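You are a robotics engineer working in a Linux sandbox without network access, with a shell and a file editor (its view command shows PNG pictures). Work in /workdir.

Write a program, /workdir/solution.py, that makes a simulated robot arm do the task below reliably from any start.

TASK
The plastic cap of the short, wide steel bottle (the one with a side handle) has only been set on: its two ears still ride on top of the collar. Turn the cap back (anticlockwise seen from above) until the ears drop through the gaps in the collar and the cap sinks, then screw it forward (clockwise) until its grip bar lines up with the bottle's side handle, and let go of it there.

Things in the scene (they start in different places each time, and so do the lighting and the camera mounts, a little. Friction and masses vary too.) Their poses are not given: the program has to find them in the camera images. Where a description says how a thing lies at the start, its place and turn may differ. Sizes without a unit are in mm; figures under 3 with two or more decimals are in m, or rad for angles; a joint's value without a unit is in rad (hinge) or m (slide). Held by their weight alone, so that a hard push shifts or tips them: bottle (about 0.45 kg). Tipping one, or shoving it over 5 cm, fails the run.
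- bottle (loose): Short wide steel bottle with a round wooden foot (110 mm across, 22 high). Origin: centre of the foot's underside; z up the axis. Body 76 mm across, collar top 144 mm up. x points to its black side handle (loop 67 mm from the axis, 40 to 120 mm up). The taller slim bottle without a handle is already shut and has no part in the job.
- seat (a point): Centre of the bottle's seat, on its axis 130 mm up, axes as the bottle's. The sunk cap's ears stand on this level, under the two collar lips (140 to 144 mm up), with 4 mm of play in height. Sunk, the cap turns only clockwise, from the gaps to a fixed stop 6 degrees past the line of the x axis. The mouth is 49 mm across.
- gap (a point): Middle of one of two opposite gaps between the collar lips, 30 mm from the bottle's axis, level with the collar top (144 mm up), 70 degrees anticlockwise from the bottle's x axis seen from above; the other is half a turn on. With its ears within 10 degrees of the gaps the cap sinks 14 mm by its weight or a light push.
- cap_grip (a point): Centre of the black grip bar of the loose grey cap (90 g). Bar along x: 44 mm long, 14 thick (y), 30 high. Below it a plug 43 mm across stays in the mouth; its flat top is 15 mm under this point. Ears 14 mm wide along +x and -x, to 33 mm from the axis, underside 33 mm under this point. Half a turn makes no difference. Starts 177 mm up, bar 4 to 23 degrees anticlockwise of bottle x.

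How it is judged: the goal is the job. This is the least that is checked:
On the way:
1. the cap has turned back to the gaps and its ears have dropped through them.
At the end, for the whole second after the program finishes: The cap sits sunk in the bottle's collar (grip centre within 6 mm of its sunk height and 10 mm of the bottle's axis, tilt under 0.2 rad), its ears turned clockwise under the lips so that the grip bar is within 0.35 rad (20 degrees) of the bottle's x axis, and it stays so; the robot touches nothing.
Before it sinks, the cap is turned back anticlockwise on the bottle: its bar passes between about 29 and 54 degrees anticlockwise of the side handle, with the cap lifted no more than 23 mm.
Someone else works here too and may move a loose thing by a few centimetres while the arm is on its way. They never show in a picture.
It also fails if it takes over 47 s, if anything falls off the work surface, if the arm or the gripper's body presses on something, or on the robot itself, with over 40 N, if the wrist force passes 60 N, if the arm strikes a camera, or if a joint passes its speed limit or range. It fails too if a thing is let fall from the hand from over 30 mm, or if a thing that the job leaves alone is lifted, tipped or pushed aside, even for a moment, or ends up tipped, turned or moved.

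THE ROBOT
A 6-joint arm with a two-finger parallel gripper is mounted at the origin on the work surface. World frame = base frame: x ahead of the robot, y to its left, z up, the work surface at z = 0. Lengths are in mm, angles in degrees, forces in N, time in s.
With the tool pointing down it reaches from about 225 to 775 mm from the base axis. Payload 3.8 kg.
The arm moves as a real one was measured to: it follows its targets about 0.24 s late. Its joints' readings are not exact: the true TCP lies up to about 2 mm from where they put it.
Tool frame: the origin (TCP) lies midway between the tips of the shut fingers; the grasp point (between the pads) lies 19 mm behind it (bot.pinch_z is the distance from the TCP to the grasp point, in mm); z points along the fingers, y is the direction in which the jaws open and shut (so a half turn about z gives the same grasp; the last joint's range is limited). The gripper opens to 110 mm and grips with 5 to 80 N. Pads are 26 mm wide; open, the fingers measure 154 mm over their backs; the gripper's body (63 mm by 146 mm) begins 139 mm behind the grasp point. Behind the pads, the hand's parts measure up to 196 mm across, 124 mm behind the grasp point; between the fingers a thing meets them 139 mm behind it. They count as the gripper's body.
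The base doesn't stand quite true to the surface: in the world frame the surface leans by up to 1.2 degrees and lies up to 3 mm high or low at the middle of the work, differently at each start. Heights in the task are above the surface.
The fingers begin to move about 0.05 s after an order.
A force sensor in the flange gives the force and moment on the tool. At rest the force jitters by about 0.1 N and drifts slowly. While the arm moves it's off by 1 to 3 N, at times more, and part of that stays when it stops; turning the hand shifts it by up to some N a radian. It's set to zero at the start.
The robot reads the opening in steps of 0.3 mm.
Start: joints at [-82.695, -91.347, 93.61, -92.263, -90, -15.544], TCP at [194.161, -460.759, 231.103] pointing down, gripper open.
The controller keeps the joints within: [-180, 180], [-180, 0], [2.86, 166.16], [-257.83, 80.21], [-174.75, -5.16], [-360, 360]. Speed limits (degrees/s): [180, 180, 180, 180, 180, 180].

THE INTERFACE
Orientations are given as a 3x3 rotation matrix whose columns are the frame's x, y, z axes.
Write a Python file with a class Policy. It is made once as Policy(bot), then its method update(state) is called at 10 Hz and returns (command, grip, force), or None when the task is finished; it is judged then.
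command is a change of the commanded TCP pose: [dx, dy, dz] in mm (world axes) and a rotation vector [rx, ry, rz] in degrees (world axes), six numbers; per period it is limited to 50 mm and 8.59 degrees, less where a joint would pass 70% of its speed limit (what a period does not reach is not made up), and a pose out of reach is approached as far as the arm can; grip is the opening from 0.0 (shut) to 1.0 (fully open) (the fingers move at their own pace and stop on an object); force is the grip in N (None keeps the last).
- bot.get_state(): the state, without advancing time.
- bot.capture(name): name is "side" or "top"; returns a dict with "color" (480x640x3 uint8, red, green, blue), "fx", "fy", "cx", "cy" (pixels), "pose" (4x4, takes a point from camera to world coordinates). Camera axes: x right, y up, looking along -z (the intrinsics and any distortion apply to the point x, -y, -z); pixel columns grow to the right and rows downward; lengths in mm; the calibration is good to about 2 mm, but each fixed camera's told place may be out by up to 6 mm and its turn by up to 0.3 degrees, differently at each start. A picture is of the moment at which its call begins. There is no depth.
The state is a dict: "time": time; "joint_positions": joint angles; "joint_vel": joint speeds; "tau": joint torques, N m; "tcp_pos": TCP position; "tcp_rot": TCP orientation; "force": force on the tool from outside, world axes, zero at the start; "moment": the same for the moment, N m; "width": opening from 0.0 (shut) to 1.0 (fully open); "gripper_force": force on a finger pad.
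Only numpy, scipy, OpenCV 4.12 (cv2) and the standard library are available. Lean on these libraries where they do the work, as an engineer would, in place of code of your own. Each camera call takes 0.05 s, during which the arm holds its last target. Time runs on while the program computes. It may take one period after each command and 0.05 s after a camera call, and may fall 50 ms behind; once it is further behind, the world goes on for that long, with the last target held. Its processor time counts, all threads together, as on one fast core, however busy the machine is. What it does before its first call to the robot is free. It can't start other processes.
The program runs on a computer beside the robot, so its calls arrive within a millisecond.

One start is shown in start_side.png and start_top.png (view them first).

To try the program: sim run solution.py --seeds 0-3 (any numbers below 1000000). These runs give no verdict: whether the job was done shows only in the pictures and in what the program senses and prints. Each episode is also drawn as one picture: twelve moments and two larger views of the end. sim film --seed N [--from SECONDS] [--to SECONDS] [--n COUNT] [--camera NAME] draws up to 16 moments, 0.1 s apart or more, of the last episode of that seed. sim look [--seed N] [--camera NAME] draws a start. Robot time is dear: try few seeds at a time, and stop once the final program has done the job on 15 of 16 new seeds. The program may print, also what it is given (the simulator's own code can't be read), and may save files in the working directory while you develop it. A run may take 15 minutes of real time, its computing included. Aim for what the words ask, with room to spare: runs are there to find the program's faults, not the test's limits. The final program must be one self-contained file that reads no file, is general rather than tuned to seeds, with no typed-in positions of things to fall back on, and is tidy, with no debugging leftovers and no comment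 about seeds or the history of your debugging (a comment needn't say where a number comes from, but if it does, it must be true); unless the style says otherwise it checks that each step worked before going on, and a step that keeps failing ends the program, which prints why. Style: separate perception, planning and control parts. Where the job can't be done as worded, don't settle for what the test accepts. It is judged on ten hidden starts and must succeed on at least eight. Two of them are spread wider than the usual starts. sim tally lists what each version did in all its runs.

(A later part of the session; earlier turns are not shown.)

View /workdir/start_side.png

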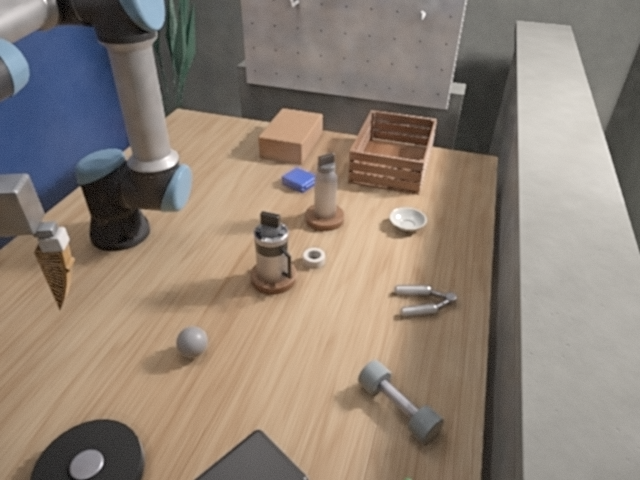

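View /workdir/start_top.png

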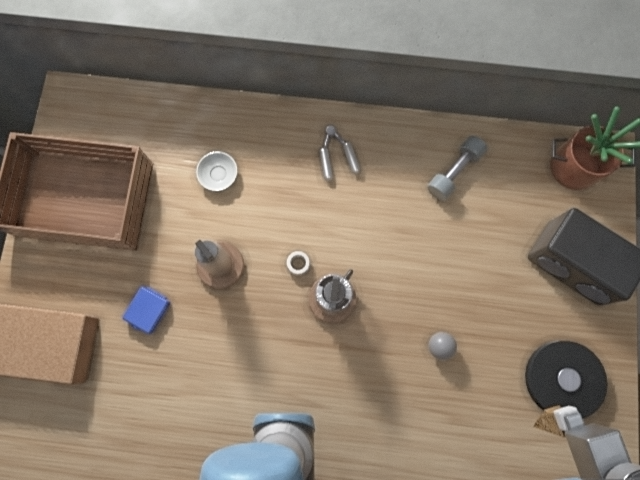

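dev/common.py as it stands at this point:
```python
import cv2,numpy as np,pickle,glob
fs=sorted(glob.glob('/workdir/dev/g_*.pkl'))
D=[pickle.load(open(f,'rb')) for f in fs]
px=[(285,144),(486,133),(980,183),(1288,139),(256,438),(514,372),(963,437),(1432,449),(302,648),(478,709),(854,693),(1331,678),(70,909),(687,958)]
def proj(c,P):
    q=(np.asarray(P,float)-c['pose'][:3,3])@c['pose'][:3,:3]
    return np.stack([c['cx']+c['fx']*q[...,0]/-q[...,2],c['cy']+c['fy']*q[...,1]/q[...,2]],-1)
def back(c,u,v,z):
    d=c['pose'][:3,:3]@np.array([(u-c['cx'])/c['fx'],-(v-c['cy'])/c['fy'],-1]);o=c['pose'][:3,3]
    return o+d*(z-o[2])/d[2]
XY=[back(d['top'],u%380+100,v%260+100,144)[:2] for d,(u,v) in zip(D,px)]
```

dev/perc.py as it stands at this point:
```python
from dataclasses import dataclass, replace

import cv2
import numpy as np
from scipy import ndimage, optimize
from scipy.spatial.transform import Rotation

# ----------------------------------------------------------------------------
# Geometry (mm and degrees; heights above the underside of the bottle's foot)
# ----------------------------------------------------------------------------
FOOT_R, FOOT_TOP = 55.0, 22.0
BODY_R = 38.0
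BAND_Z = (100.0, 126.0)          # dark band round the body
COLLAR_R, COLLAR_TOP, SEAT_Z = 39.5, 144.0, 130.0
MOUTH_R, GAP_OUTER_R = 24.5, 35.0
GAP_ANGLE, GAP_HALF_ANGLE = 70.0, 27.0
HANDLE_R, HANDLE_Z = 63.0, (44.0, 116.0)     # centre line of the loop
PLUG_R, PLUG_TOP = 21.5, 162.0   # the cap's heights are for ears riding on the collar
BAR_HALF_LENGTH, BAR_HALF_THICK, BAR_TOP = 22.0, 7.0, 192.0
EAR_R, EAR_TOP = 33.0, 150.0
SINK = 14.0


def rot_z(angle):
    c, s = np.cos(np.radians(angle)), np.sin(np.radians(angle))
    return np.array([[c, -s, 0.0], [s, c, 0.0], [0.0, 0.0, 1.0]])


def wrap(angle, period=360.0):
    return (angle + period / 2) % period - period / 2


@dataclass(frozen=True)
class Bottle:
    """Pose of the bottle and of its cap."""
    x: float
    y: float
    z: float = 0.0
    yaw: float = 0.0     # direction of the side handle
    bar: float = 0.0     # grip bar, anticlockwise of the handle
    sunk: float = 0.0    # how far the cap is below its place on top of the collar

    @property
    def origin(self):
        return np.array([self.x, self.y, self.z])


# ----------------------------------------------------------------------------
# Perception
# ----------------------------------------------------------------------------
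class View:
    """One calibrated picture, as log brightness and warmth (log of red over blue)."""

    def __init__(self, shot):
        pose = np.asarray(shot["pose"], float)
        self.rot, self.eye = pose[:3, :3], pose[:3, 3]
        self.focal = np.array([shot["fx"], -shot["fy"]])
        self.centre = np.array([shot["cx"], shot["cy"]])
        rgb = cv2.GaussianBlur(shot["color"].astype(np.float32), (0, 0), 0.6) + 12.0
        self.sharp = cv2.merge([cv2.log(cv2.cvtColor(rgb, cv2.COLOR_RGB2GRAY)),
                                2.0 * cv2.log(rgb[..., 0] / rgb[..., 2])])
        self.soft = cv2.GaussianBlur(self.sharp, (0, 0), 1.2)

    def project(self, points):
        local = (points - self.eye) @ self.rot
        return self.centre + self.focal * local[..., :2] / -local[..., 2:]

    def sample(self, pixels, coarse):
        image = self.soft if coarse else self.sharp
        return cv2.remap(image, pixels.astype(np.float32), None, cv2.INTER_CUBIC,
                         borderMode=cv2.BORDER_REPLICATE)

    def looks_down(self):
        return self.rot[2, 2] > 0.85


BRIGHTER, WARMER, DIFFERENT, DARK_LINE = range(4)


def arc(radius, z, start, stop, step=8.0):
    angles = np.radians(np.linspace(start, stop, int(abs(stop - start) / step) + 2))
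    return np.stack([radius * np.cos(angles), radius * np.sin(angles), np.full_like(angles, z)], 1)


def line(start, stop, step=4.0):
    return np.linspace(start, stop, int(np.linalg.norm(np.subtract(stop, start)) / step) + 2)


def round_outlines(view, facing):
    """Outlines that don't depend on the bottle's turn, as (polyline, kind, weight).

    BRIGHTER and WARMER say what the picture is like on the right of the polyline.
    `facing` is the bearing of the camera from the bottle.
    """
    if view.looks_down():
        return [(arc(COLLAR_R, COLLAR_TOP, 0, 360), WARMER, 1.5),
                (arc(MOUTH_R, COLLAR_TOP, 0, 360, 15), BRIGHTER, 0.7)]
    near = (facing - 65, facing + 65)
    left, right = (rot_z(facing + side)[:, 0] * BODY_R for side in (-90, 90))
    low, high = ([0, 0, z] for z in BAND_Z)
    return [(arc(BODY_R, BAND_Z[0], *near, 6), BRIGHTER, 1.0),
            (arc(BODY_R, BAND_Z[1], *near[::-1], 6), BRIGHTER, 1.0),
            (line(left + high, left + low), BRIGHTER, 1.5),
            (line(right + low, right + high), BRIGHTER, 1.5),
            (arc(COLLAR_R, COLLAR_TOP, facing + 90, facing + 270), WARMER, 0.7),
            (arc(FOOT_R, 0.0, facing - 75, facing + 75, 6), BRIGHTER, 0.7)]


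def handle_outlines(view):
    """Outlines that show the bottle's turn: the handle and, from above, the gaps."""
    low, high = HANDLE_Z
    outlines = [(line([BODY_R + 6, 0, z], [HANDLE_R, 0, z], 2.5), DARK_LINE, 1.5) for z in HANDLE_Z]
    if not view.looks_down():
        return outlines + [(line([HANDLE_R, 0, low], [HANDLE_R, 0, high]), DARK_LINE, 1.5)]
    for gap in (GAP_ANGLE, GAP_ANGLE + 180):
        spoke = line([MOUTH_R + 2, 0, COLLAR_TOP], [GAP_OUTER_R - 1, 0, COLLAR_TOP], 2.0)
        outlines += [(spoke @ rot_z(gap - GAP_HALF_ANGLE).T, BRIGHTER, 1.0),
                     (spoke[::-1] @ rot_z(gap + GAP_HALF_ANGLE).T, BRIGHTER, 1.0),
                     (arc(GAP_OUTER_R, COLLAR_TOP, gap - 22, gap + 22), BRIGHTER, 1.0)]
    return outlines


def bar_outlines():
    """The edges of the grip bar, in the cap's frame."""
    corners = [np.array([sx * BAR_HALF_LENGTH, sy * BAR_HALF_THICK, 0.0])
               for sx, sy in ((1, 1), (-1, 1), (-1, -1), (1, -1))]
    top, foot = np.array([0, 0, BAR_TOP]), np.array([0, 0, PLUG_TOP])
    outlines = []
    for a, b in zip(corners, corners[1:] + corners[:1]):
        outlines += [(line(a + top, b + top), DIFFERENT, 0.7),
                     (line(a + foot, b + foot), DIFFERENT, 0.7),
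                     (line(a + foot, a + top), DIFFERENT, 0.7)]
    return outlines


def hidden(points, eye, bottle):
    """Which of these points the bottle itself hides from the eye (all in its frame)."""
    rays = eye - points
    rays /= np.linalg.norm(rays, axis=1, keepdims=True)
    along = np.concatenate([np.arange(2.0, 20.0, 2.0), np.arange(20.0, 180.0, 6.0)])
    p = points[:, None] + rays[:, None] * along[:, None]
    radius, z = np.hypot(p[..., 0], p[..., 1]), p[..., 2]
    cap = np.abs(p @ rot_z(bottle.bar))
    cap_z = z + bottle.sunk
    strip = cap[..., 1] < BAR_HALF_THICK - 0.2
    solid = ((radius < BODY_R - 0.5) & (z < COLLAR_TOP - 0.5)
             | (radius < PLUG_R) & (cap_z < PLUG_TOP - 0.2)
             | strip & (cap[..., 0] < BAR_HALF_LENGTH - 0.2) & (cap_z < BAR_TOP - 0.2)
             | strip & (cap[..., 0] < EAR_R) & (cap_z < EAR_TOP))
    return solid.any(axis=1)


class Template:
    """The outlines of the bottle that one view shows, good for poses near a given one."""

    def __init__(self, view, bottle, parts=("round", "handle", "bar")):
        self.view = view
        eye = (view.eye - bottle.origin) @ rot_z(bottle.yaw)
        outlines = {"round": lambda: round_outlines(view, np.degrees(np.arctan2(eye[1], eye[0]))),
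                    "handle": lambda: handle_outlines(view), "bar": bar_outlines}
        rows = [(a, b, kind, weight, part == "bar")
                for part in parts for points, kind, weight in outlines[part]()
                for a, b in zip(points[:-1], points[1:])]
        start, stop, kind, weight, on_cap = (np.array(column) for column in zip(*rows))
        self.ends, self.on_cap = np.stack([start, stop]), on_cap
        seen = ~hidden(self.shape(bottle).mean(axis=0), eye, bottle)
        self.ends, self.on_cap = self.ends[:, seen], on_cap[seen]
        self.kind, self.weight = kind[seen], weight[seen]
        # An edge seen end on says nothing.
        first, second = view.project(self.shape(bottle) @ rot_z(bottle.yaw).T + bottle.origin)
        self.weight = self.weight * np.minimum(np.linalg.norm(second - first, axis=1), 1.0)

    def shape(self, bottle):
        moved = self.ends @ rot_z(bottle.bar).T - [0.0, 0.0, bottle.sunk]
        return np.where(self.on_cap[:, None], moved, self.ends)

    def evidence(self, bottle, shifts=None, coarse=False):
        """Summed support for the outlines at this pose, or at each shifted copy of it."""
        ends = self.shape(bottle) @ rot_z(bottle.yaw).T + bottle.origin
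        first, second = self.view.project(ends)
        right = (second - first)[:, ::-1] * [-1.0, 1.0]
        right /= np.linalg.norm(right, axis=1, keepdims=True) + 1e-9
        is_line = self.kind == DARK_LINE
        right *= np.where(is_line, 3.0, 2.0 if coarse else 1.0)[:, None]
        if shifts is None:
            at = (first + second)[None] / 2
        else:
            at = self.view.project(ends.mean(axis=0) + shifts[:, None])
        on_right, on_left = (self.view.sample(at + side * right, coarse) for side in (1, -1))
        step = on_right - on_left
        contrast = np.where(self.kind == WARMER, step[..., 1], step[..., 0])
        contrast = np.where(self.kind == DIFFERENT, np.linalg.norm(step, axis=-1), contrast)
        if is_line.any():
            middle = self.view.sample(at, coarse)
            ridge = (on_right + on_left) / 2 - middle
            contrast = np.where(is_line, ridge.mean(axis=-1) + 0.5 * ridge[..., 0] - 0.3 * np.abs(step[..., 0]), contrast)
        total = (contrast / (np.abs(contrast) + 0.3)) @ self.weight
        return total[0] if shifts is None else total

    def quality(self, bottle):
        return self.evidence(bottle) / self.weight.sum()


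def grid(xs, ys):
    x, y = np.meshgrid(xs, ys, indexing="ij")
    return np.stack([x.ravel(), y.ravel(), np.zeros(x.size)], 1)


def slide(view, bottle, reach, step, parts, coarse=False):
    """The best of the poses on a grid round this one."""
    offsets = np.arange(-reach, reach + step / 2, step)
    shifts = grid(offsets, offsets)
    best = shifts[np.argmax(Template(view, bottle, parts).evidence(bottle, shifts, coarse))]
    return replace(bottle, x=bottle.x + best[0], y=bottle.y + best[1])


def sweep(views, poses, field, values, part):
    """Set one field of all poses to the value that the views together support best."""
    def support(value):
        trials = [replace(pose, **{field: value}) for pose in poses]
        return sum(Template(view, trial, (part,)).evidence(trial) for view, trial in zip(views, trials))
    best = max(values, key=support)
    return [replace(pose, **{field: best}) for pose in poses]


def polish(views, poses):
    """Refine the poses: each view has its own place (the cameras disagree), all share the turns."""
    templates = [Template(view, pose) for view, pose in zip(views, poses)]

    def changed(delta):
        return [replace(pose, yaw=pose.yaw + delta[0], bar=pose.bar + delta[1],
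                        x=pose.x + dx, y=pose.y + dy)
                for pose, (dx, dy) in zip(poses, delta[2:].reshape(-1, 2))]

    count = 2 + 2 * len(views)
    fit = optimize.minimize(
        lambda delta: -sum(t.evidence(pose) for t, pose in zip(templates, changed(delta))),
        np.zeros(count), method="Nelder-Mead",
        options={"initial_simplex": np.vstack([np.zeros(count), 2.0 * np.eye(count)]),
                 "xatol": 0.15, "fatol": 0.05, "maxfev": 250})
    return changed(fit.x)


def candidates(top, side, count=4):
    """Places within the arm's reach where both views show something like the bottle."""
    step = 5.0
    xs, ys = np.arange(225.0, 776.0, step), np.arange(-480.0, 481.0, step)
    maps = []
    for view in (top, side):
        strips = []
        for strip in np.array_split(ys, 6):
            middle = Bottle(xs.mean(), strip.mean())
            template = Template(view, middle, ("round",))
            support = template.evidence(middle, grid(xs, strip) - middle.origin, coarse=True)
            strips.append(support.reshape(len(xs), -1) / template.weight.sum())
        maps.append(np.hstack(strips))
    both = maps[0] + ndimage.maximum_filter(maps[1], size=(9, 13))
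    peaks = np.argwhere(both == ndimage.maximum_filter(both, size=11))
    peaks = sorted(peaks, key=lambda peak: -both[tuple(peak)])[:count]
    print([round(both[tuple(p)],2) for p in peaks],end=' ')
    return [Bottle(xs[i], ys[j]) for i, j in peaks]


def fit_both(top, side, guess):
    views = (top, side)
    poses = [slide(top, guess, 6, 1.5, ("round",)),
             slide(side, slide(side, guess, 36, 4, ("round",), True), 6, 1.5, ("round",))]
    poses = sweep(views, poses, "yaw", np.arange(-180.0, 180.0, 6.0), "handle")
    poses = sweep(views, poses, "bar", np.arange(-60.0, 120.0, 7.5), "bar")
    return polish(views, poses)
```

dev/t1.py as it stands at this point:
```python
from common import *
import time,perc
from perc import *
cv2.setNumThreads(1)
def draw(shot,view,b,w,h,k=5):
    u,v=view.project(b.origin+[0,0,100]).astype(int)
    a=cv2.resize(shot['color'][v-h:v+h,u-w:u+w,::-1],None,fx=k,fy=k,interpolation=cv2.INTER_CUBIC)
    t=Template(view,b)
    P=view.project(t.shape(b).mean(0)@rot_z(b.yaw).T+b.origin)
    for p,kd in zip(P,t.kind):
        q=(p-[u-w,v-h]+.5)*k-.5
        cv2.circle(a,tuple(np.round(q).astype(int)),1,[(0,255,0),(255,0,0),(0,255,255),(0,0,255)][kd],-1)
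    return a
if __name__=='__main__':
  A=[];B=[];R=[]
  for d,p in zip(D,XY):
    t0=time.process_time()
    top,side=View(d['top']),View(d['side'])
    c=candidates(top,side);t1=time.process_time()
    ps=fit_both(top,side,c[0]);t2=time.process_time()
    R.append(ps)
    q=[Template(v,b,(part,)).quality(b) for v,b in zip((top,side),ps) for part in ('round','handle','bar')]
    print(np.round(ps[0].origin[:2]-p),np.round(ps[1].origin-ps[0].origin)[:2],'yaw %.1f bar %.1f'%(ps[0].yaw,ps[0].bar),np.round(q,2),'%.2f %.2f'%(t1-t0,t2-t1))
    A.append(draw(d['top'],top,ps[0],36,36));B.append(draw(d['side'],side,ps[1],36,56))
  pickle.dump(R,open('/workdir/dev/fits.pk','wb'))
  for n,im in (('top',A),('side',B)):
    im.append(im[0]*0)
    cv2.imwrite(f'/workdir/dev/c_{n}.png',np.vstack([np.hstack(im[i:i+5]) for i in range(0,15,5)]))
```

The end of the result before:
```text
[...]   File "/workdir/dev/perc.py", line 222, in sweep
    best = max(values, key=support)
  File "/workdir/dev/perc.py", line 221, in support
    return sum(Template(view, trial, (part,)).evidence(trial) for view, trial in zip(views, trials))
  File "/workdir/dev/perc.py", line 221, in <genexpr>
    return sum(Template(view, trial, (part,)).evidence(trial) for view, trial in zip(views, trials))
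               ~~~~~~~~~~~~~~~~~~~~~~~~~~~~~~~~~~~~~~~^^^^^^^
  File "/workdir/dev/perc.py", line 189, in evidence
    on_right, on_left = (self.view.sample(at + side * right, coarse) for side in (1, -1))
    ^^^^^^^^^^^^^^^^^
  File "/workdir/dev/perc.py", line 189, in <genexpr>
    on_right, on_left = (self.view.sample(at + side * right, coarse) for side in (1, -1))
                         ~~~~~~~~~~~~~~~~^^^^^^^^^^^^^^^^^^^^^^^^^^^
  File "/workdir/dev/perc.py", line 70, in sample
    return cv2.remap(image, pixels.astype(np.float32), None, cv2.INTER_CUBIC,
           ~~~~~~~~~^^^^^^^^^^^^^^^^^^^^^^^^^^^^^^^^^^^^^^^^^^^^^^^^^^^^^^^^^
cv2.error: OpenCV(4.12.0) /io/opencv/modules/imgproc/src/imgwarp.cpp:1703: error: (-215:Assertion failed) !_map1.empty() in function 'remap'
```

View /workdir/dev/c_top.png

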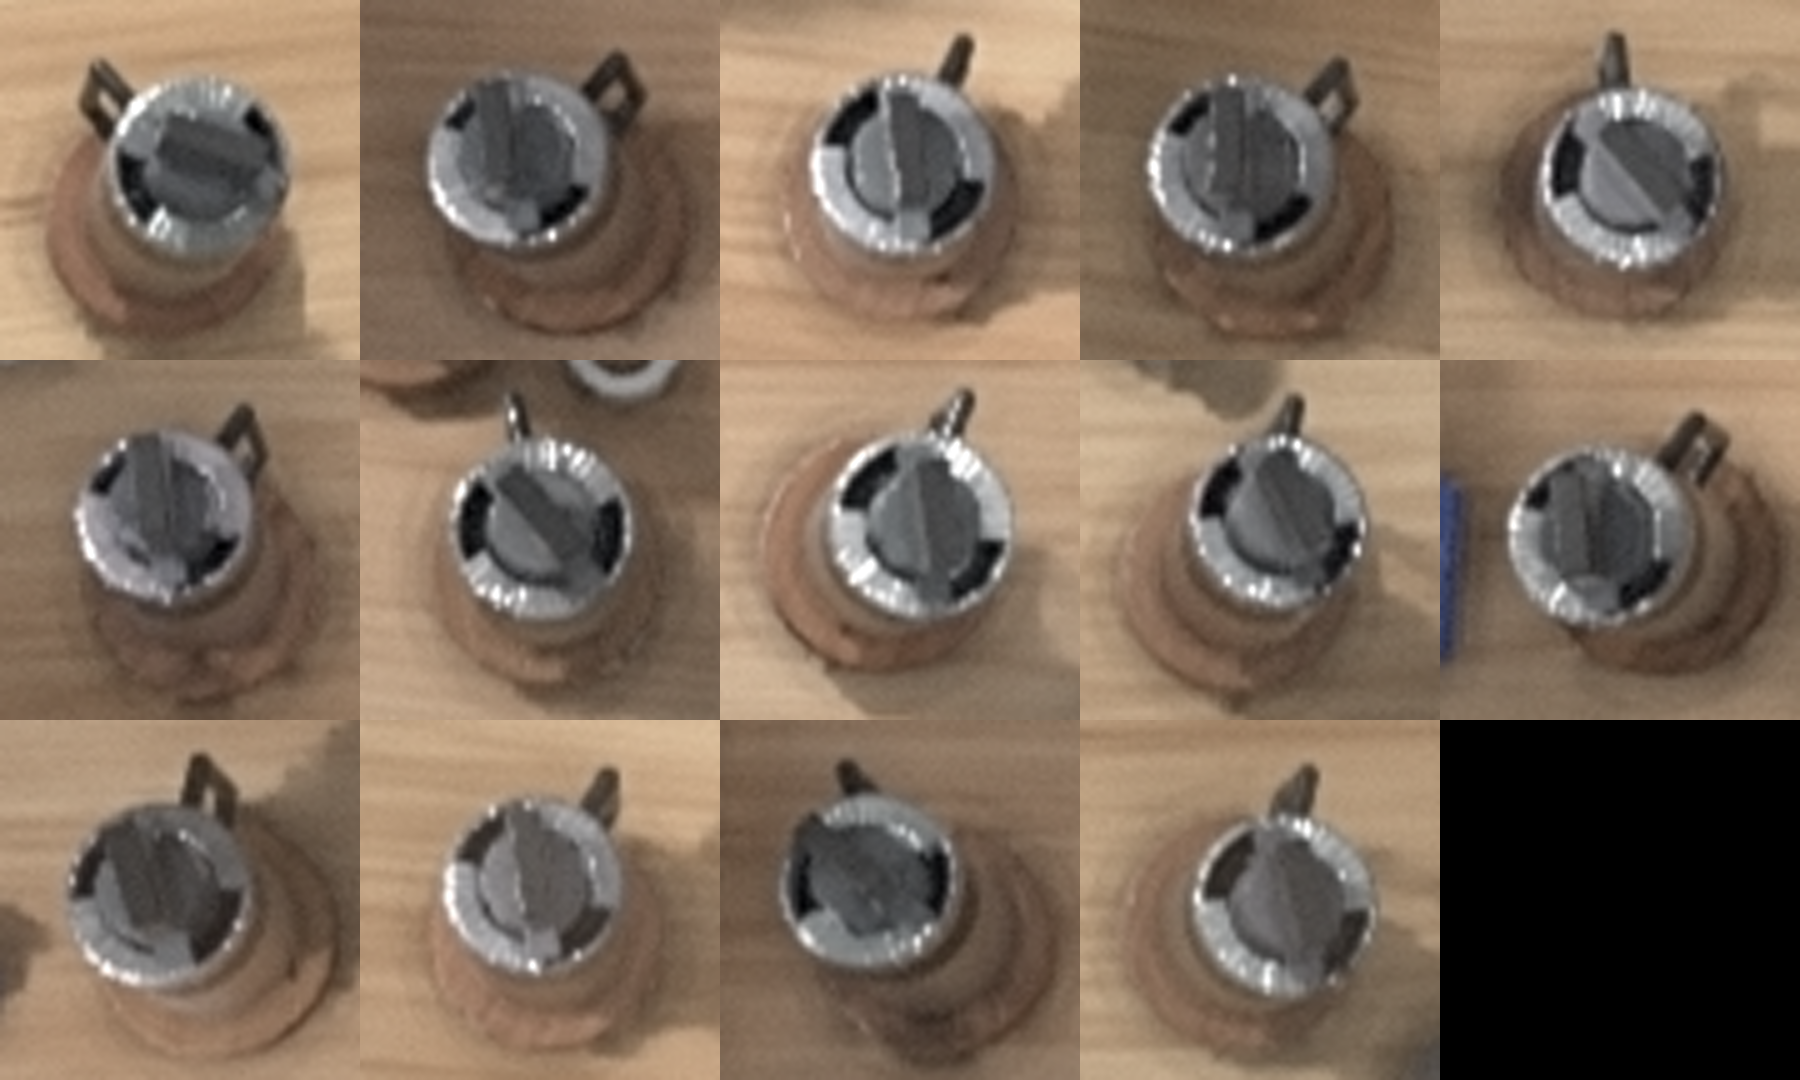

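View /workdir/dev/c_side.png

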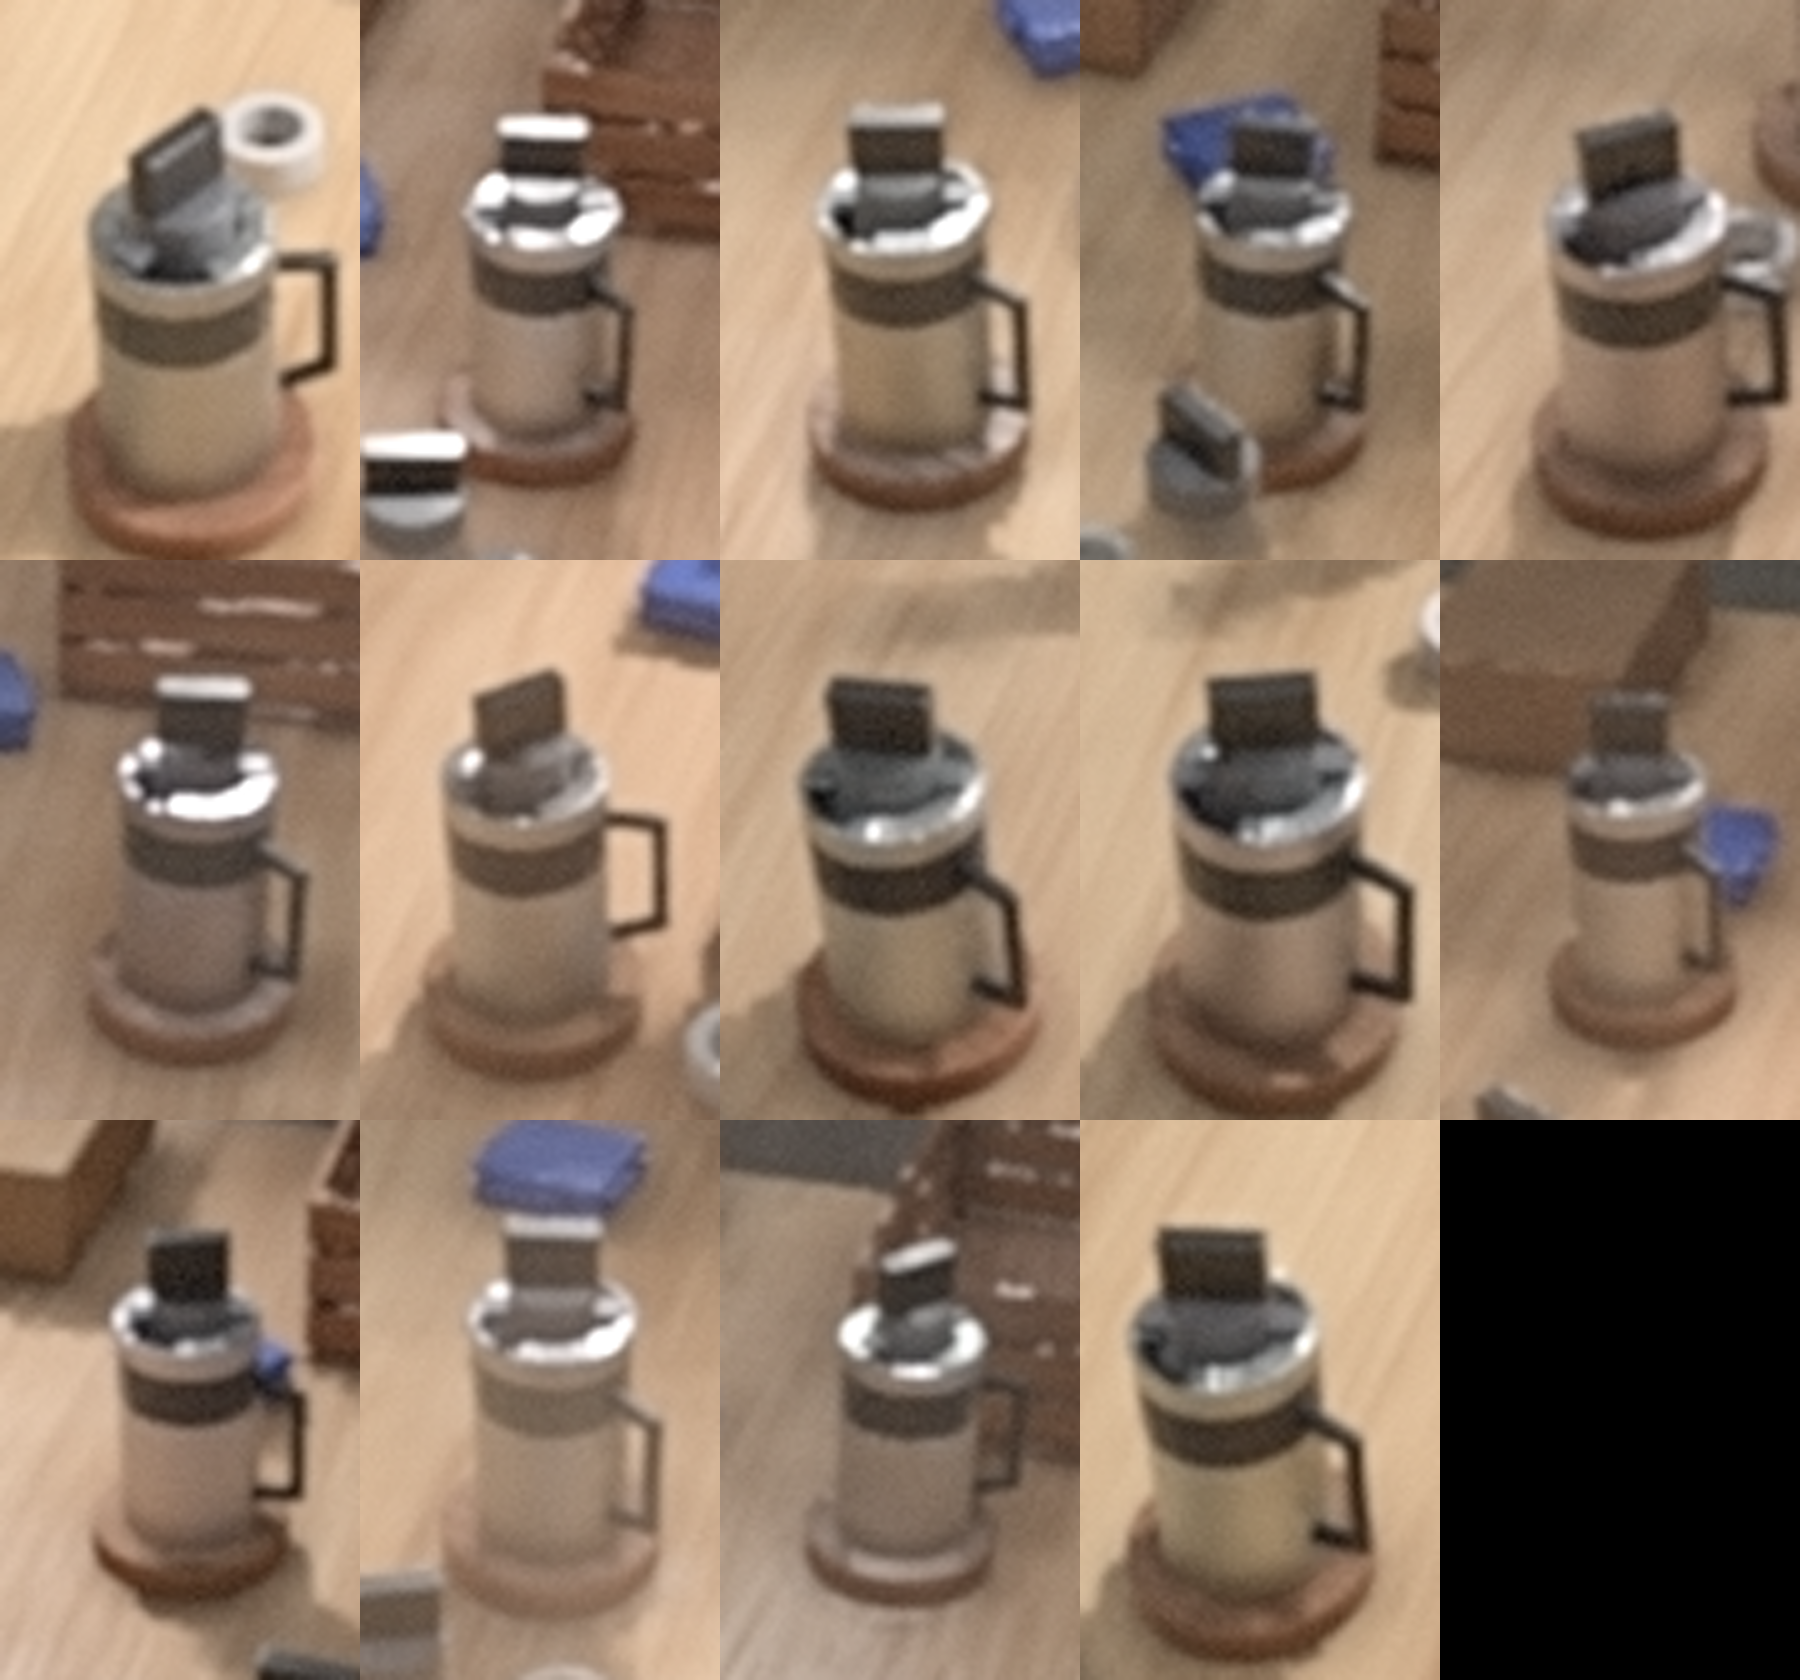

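```bash
cd /workdir; python3 - <<'E'
s=open('dev/perc.py').read()
s=s.replace('''        self.ends, self.on_cap = self.ends[:, seen], on_cap[seen]
        self.kind, self.weight = kind[seen], weight[seen]
''','''        self.kind, self.weight = kind, weight * seen
''')
open('dev/perc.py','w').write(s)
s=open('dev/t1.py').read()
s=s.replace("zip(P,t.kind)","zip(P[t.weight>0],t.kind[t.weight>0])")
open('dev/t1.py','w').write(s)
E
OMP_NUM_THREADS=1 python3 dev/t1.py | sed 's/np.float64//g'
```

View /workdir/dev/c_top.png

View /workdir/dev/c_side.png

```text
[(0.98), (0.79), (0.53), (0.44)] [ 1. -2.] [ 2. -7.] yaw 33.4 bar 36.1 [0.44 0.64 0.43 0.39 0.28 0.44] 0.78 0.19
[(1.05), (0.78), (0.48), (0.47)] [2. 4.] [-6.  3.] yaw -34.5 bar 46.2 [0.48 0.57 0.28 0.46 0.26 0.57] 0.79 0.18
[(1.07), (0.68), (0.53), (0.4)] [1. 1.] [-4.  7.] yaw -17.3 bar 38.1 [0.45 0.69 0.39 0.52 0.21 0.54] 0.60 0.17
[(1.01), (0.62), (0.51), (0.45)] [-2.  5.] [2. 8.] yaw -27.8 bar 39.9 [0.49 0.62 0.3  0.43 0.17 0.47] 0.66 0.17
[(1.04), (0.68), (0.42), (0.42)] [-2.  1.] [ 8. -3.] yaw 1.9 bar 68.3 [0.49 0.47 0.32 0.44 0.16 0.44] 0.76 0.17
[(1.0), (0.64), (0.47), (0.41)] [3. 4.] [ 1. -3.] yaw -32.0 bar 34.0 [0.46 0.61 0.32 0.43 0.31 0.56] 0.73 0.19
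[(0.96), (0.7), (0.55), (0.44)] [2. 0.] [-13.  -1.] yaw 16.1 bar 36.3 [0.45 0.67 0.44 0.42 0.26 0.44] 0.71 0.22
[(1.04), (0.73), (0.48), (0.46)] [ 4. -0.] [-4. -3.] yaw -23.8 bar 54.0 [0.48 0.62 0.33 0.49 0.4  0.46] 0.79 0.15
[(1.01), (0.72), (0.4), (0.39)] [0. 0.] [ 1. -3.] yaw -17.2 bar 45.4 [0.44 0.63 0.36 0.48 0.31 0.46] 0.64 0.13
[(1.01), (0.75), (0.49), (0.47)] [1. 2.] [ 6. -2.] yaw -33.1 bar 44.2 [0.49 0.61 0.37 0.43 0.05 0.45] 0.68 0.21
[(1.04), (0.86), (0.46), (0.41)] [-3.  2.] [-1. 16.] yaw -8.6 bar 29.9 [0.41 0.58 0.34 0.52 0.23 0.5 ] 0.71 0.14
[(0.92), (0.64), (0.48), (0.36)] [1. 2.] [-1. 11.] yaw -26.6 bar 52.2 [0.46 0.44 0.24 0.36 0.26 0.52] 0.62 0.13
[(0.99), (0.77), (0.43), (0.38)] [1. 4.] [-1. -4.] yaw 20.1 bar 29.3 [0.47 0.63 0.29 0.42 0.18 0.53] 0.73 0.22
[(1.0), (0.69), (0.46), (0.44)] [-3.  0.] [-9. -3.] yaw -19.2 bar 53.3 [0.46 0.49 0.25 0.5  0.37 0.49] 0.70 0.13
```

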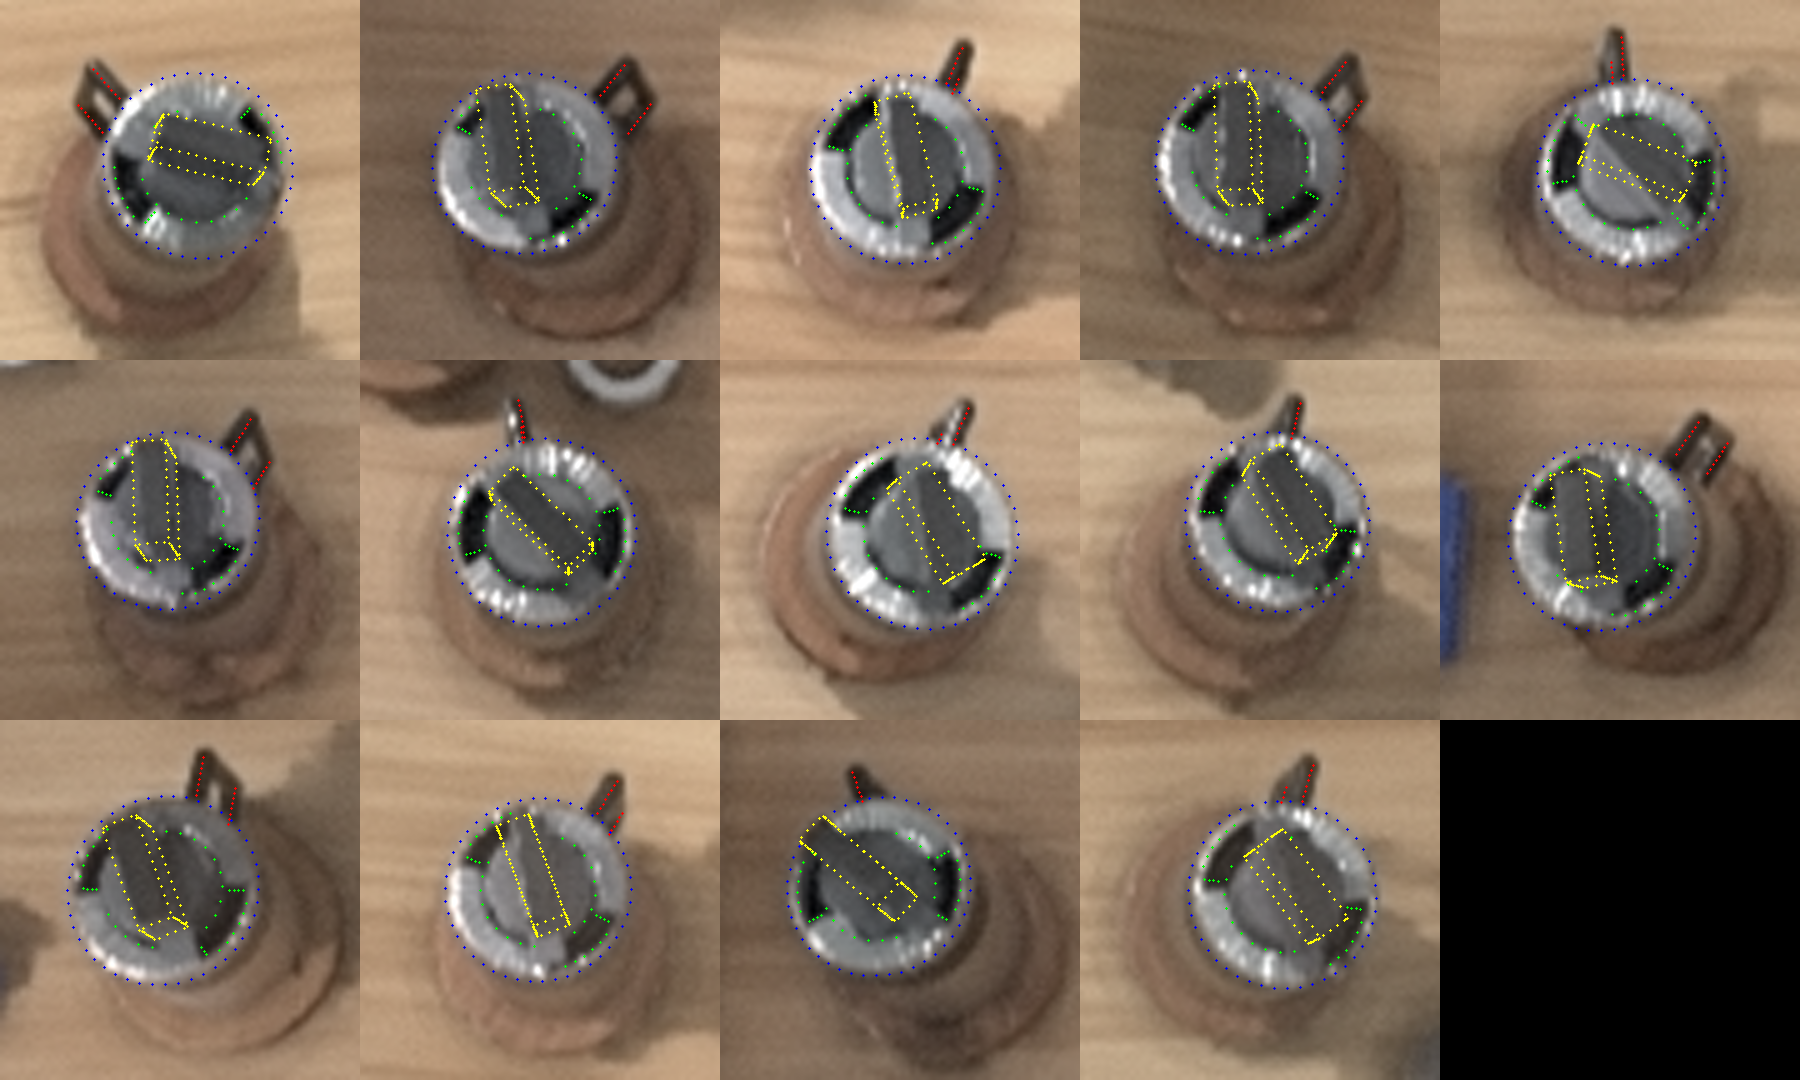

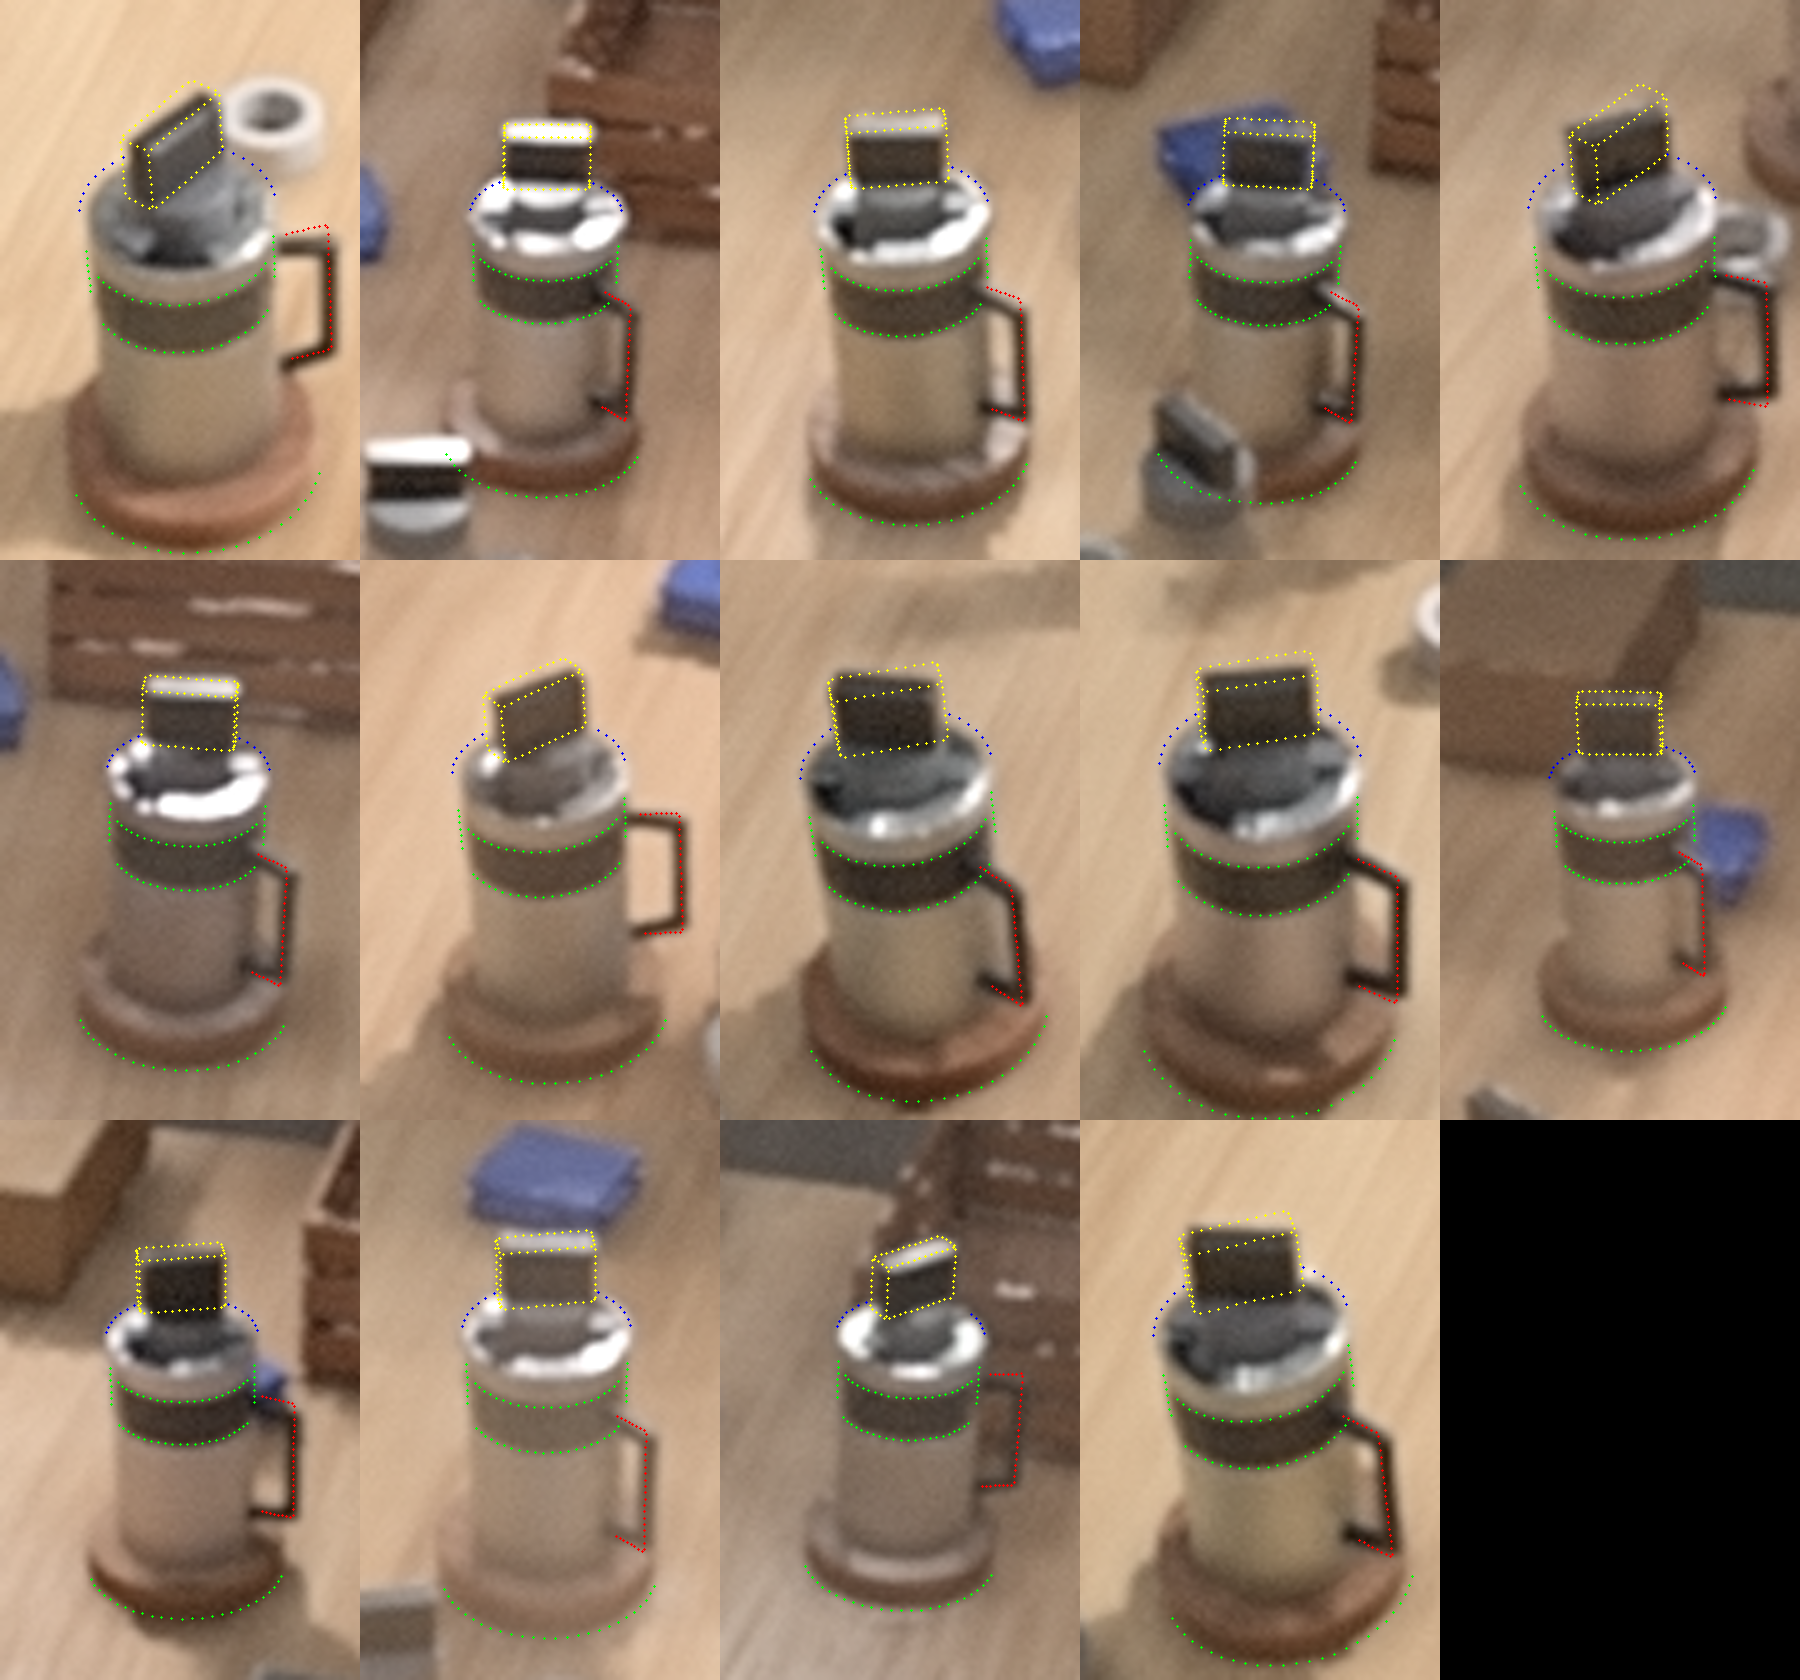

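```bash
cd /workdir; python3 - <<'E'
s=open('dev/perc.py').read()
a=s.index('def bar_outlines'); b=s.index('def hidden')
s=s[:a]+'''def bar_outlines(view, facing):
    """Outlines that show the cap's turn, in its frame; `facing` is the camera's bearing there."""
    length, thick = BAR_HALF_LENGTH - INS[0], BAR_HALF_THICK - INS[1]
    corners = [np.array([sx * length, sy * thick, 0.0]) for sx, sy in ((1, 1), (-1, 1), (-1, -1), (1, -1))]
    top, foot = np.array([0, 0, BAR_TOP - INS[2]]), np.array([0, 0, PLUG_TOP + INS[3]])
    towards = rot_z(facing)[:, 0]
    outlines = []
    for a, b in zip(corners, corners[1:] + corners[:1]):
        if np.cross(b - a, towards)[2] < 0:
            outlines.append((line(a + foot, b + foot, 3), BRIGHTER, 1.0))
            if not view.looks_down():
                outlines.append((line(b + top, a + top, 3), BRIGHTER, 0.5))
        else:
            outlines.append((line(a + top, b + top, 3), BRIGHTER if view.looks_down() else DIFFERENT, 1.0))
    across = sorted(corners, key=lambda corner: np.cross(towards, corner)[2])
    if view.looks_down():
        for end in (1, -1):
            ear = np.array([[MOUTH_R + 1, -7, EAR_TOP], [EAR_R, -7, EAR_TOP]]) * [end, end, 1]
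            outlines.append((line(*ear, 2), BRIGHTER, 1.0))
    else:
        outlines += [(line(across[0] + top, across[0] + foot, 3), BRIGHTER, 1.0),
                     (line(across[-1] + foot, across[-1] + top, 3), BRIGHTER, 1.0)]
    return outlines

INS=[1.,1.,1.,0.]

'''+s[b:]
s=s.replace('''        outlines = {"round": lambda: round_outlines(view, np.degrees(np.arctan2(eye[1], eye[0]))),
                    "handle": lambda: handle_outlines(view), "bar": bar_outlines}
''','''        facing = np.degrees(np.arctan2(eye[1], eye[0]))
        outlines = {"round": lambda: round_outlines(view, facing),
                    "handle": lambda: handle_outlines(view),
                    "bar": lambda: bar_outlines(view, facing - bottle.bar)}
''')
s=s.replace("strip = cap[..., 1] < BAR_HALF_THICK - 0.2","strip = cap[..., 1] < BAR_HALF_THICK - 2").replace("BAR_HALF_LENGTH - 0.2) & (cap_z < BAR_TOP - 0.2)","BAR_HALF_LENGTH - 2) & (cap_z < BAR_TOP - 3)")
s=s.replace("63.0, (44.0, 116.0)","64.0, (47.0, 113.0)").replace("39.5, 144.0","38.5, 144.0")
open('dev/perc.py','w').write(s)
E
cat > dev/tune.py <<'E'
from common import *
import perc
from perc import *
cv2.setNumThreads(1)
V=[(View(d['top']),View(d['side'])) for d in D]
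R=[fit_both(*v,Bottle(*p)) for v,p in zip(V,XY)]
def tot(part): return np.mean([Template(v,b,(part,)).quality(b) for vs,bs in zip(V,R) for v,b in zip(vs,bs)])
perc.BAND_Z=list(perc.BAND_Z);perc.HANDLE_Z=list(perc.HANDLE_Z)
G=perc.__dict__
P=[(G,'COLLAR_R','round'),(G,'BODY_R','round'),(G,'FOOT_R','round'),(perc.BAND_Z,0,'round'),(perc.BAND_Z,1,'round'),(G,'HANDLE_R','handle'),(perc.HANDLE_Z,0,'handle'),(perc.HANDLE_Z,1,'handle'),(G,'GAP_HALF_ANGLE','handle'),(G,'GAP_OUTER_R','handle')]+[(perc.INS,i,'bar') for i in range(4)]
for it in range(4):
    for o,k,part in P:
        v0=o[k];sc=[]
        ds=np.arange(-2,2.1,.5)
        for d in ds: o[k]=v0+d;sc.append(tot(part))
        o[k]=float(v0+ds[np.argmax(sc)])
    R=[polish(v,r) for v,r in zip(V,R)]
    print([(k,o[k]) for o,k,_ in P],[round(float(tot(p)),3) for p in('round','handle','bar')])
    print(np.round([r[0].yaw for r in R],1),np.round([r[0].bar for r in R]))
E
OMP_NUM_THREADS=1 python3 dev/tune.py
```

```text
[('COLLAR_R', 39.5), ('BODY_R', 37.0), ('FOOT_R', 53.5), (0, 100.0), (1, 125.5), ('HANDLE_R', 62.0), (0, 48.5), (1, 111.0), ('GAP_HALF_ANGLE', 29.0), ('GAP_OUTER_R', 34.0), (0, 2.5), (1, 2.5), (2, 0.5), (3, -1.0)] [0.456, 0.547, 0.393]
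[ 31.3 -34.  -18.3 -28.6   2.8 -31.4  16.5 -22.8 -15.7 -32.9 -10.4 -25.2
  19.6 -17.5] [28. 53. 23. 47. 50. 33. 31. 28. 33. 69. 36. 35. 32. 19.]
[('COLLAR_R', 39.5), ('BODY_R', 36.5), ('FOOT_R', 53.0), (0, 100.0), (1, 125.5), ('HANDLE_R', 61.0), (0, 48.5), (1, 110.5), ('GAP_HALF_ANGLE', 28.5), ('GAP_OUTER_R', 33.5), (0, 2.5), (1, 2.5), (2, 0.5), (3, -1.0)] [0.458, 0.552, 0.389]
[ 31.8 -33.8 -17.4 -28.1   3.4 -30.5  16.7 -22.6 -15.1 -32.5 -10.  -24.9
  19.6 -17.2] [23. 52. 32. 46. 48. 34. 31. 28. 33. 69. 36. 36. 32. 20.]
[('COLLAR_R', 39.5), ('BODY_R', 36.5), ('FOOT_R', 53.0), (0, 100.0), (1, 125.5), ('HANDLE_R', 60.5), (0, 48.5), (1, 110.0), ('GAP_HALF_ANGLE', 28.5), ('GAP_OUTER_R', 33.5), (0, 2.5), (1, 2.5), (2, 0.0), (3, -1.0)] [0.458, 0.555, 0.391]
[ 31.8 -33.2 -17.6 -27.9   6.2 -30.3  17.  -22.4 -14.9 -32.2  -9.9 -24.7
  19.8 -16.9] [23. 51. 33. 45. 46. 36. 30. 29. 32. 69. 35. 35. 32. 19.]
[('COLLAR_R', 39.5), ('BODY_R', 36.0), ('FOOT_R', 52.5), (0, 100.0), (1, 125.5), ('HANDLE_R', 60.5), (0, 48.5), (1, 110.0), ('GAP_HALF_ANGLE', 28.5), ('GAP_OUTER_R', 33.5), (0, 2.5), (1, 2.5), (2, 0.0), (3, -1.0)] [0.458, 0.551, 0.39]
[ 31.9 -33.3 -17.5 -28.    6.2 -30.3  17.  -22.5 -14.7 -32.2  -9.8 -24.5
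  19.9 -16.8] [23. 51. 34. 46. 45. 36. 30. 29. 32. 69. 34. 35. 32. 19.]
```

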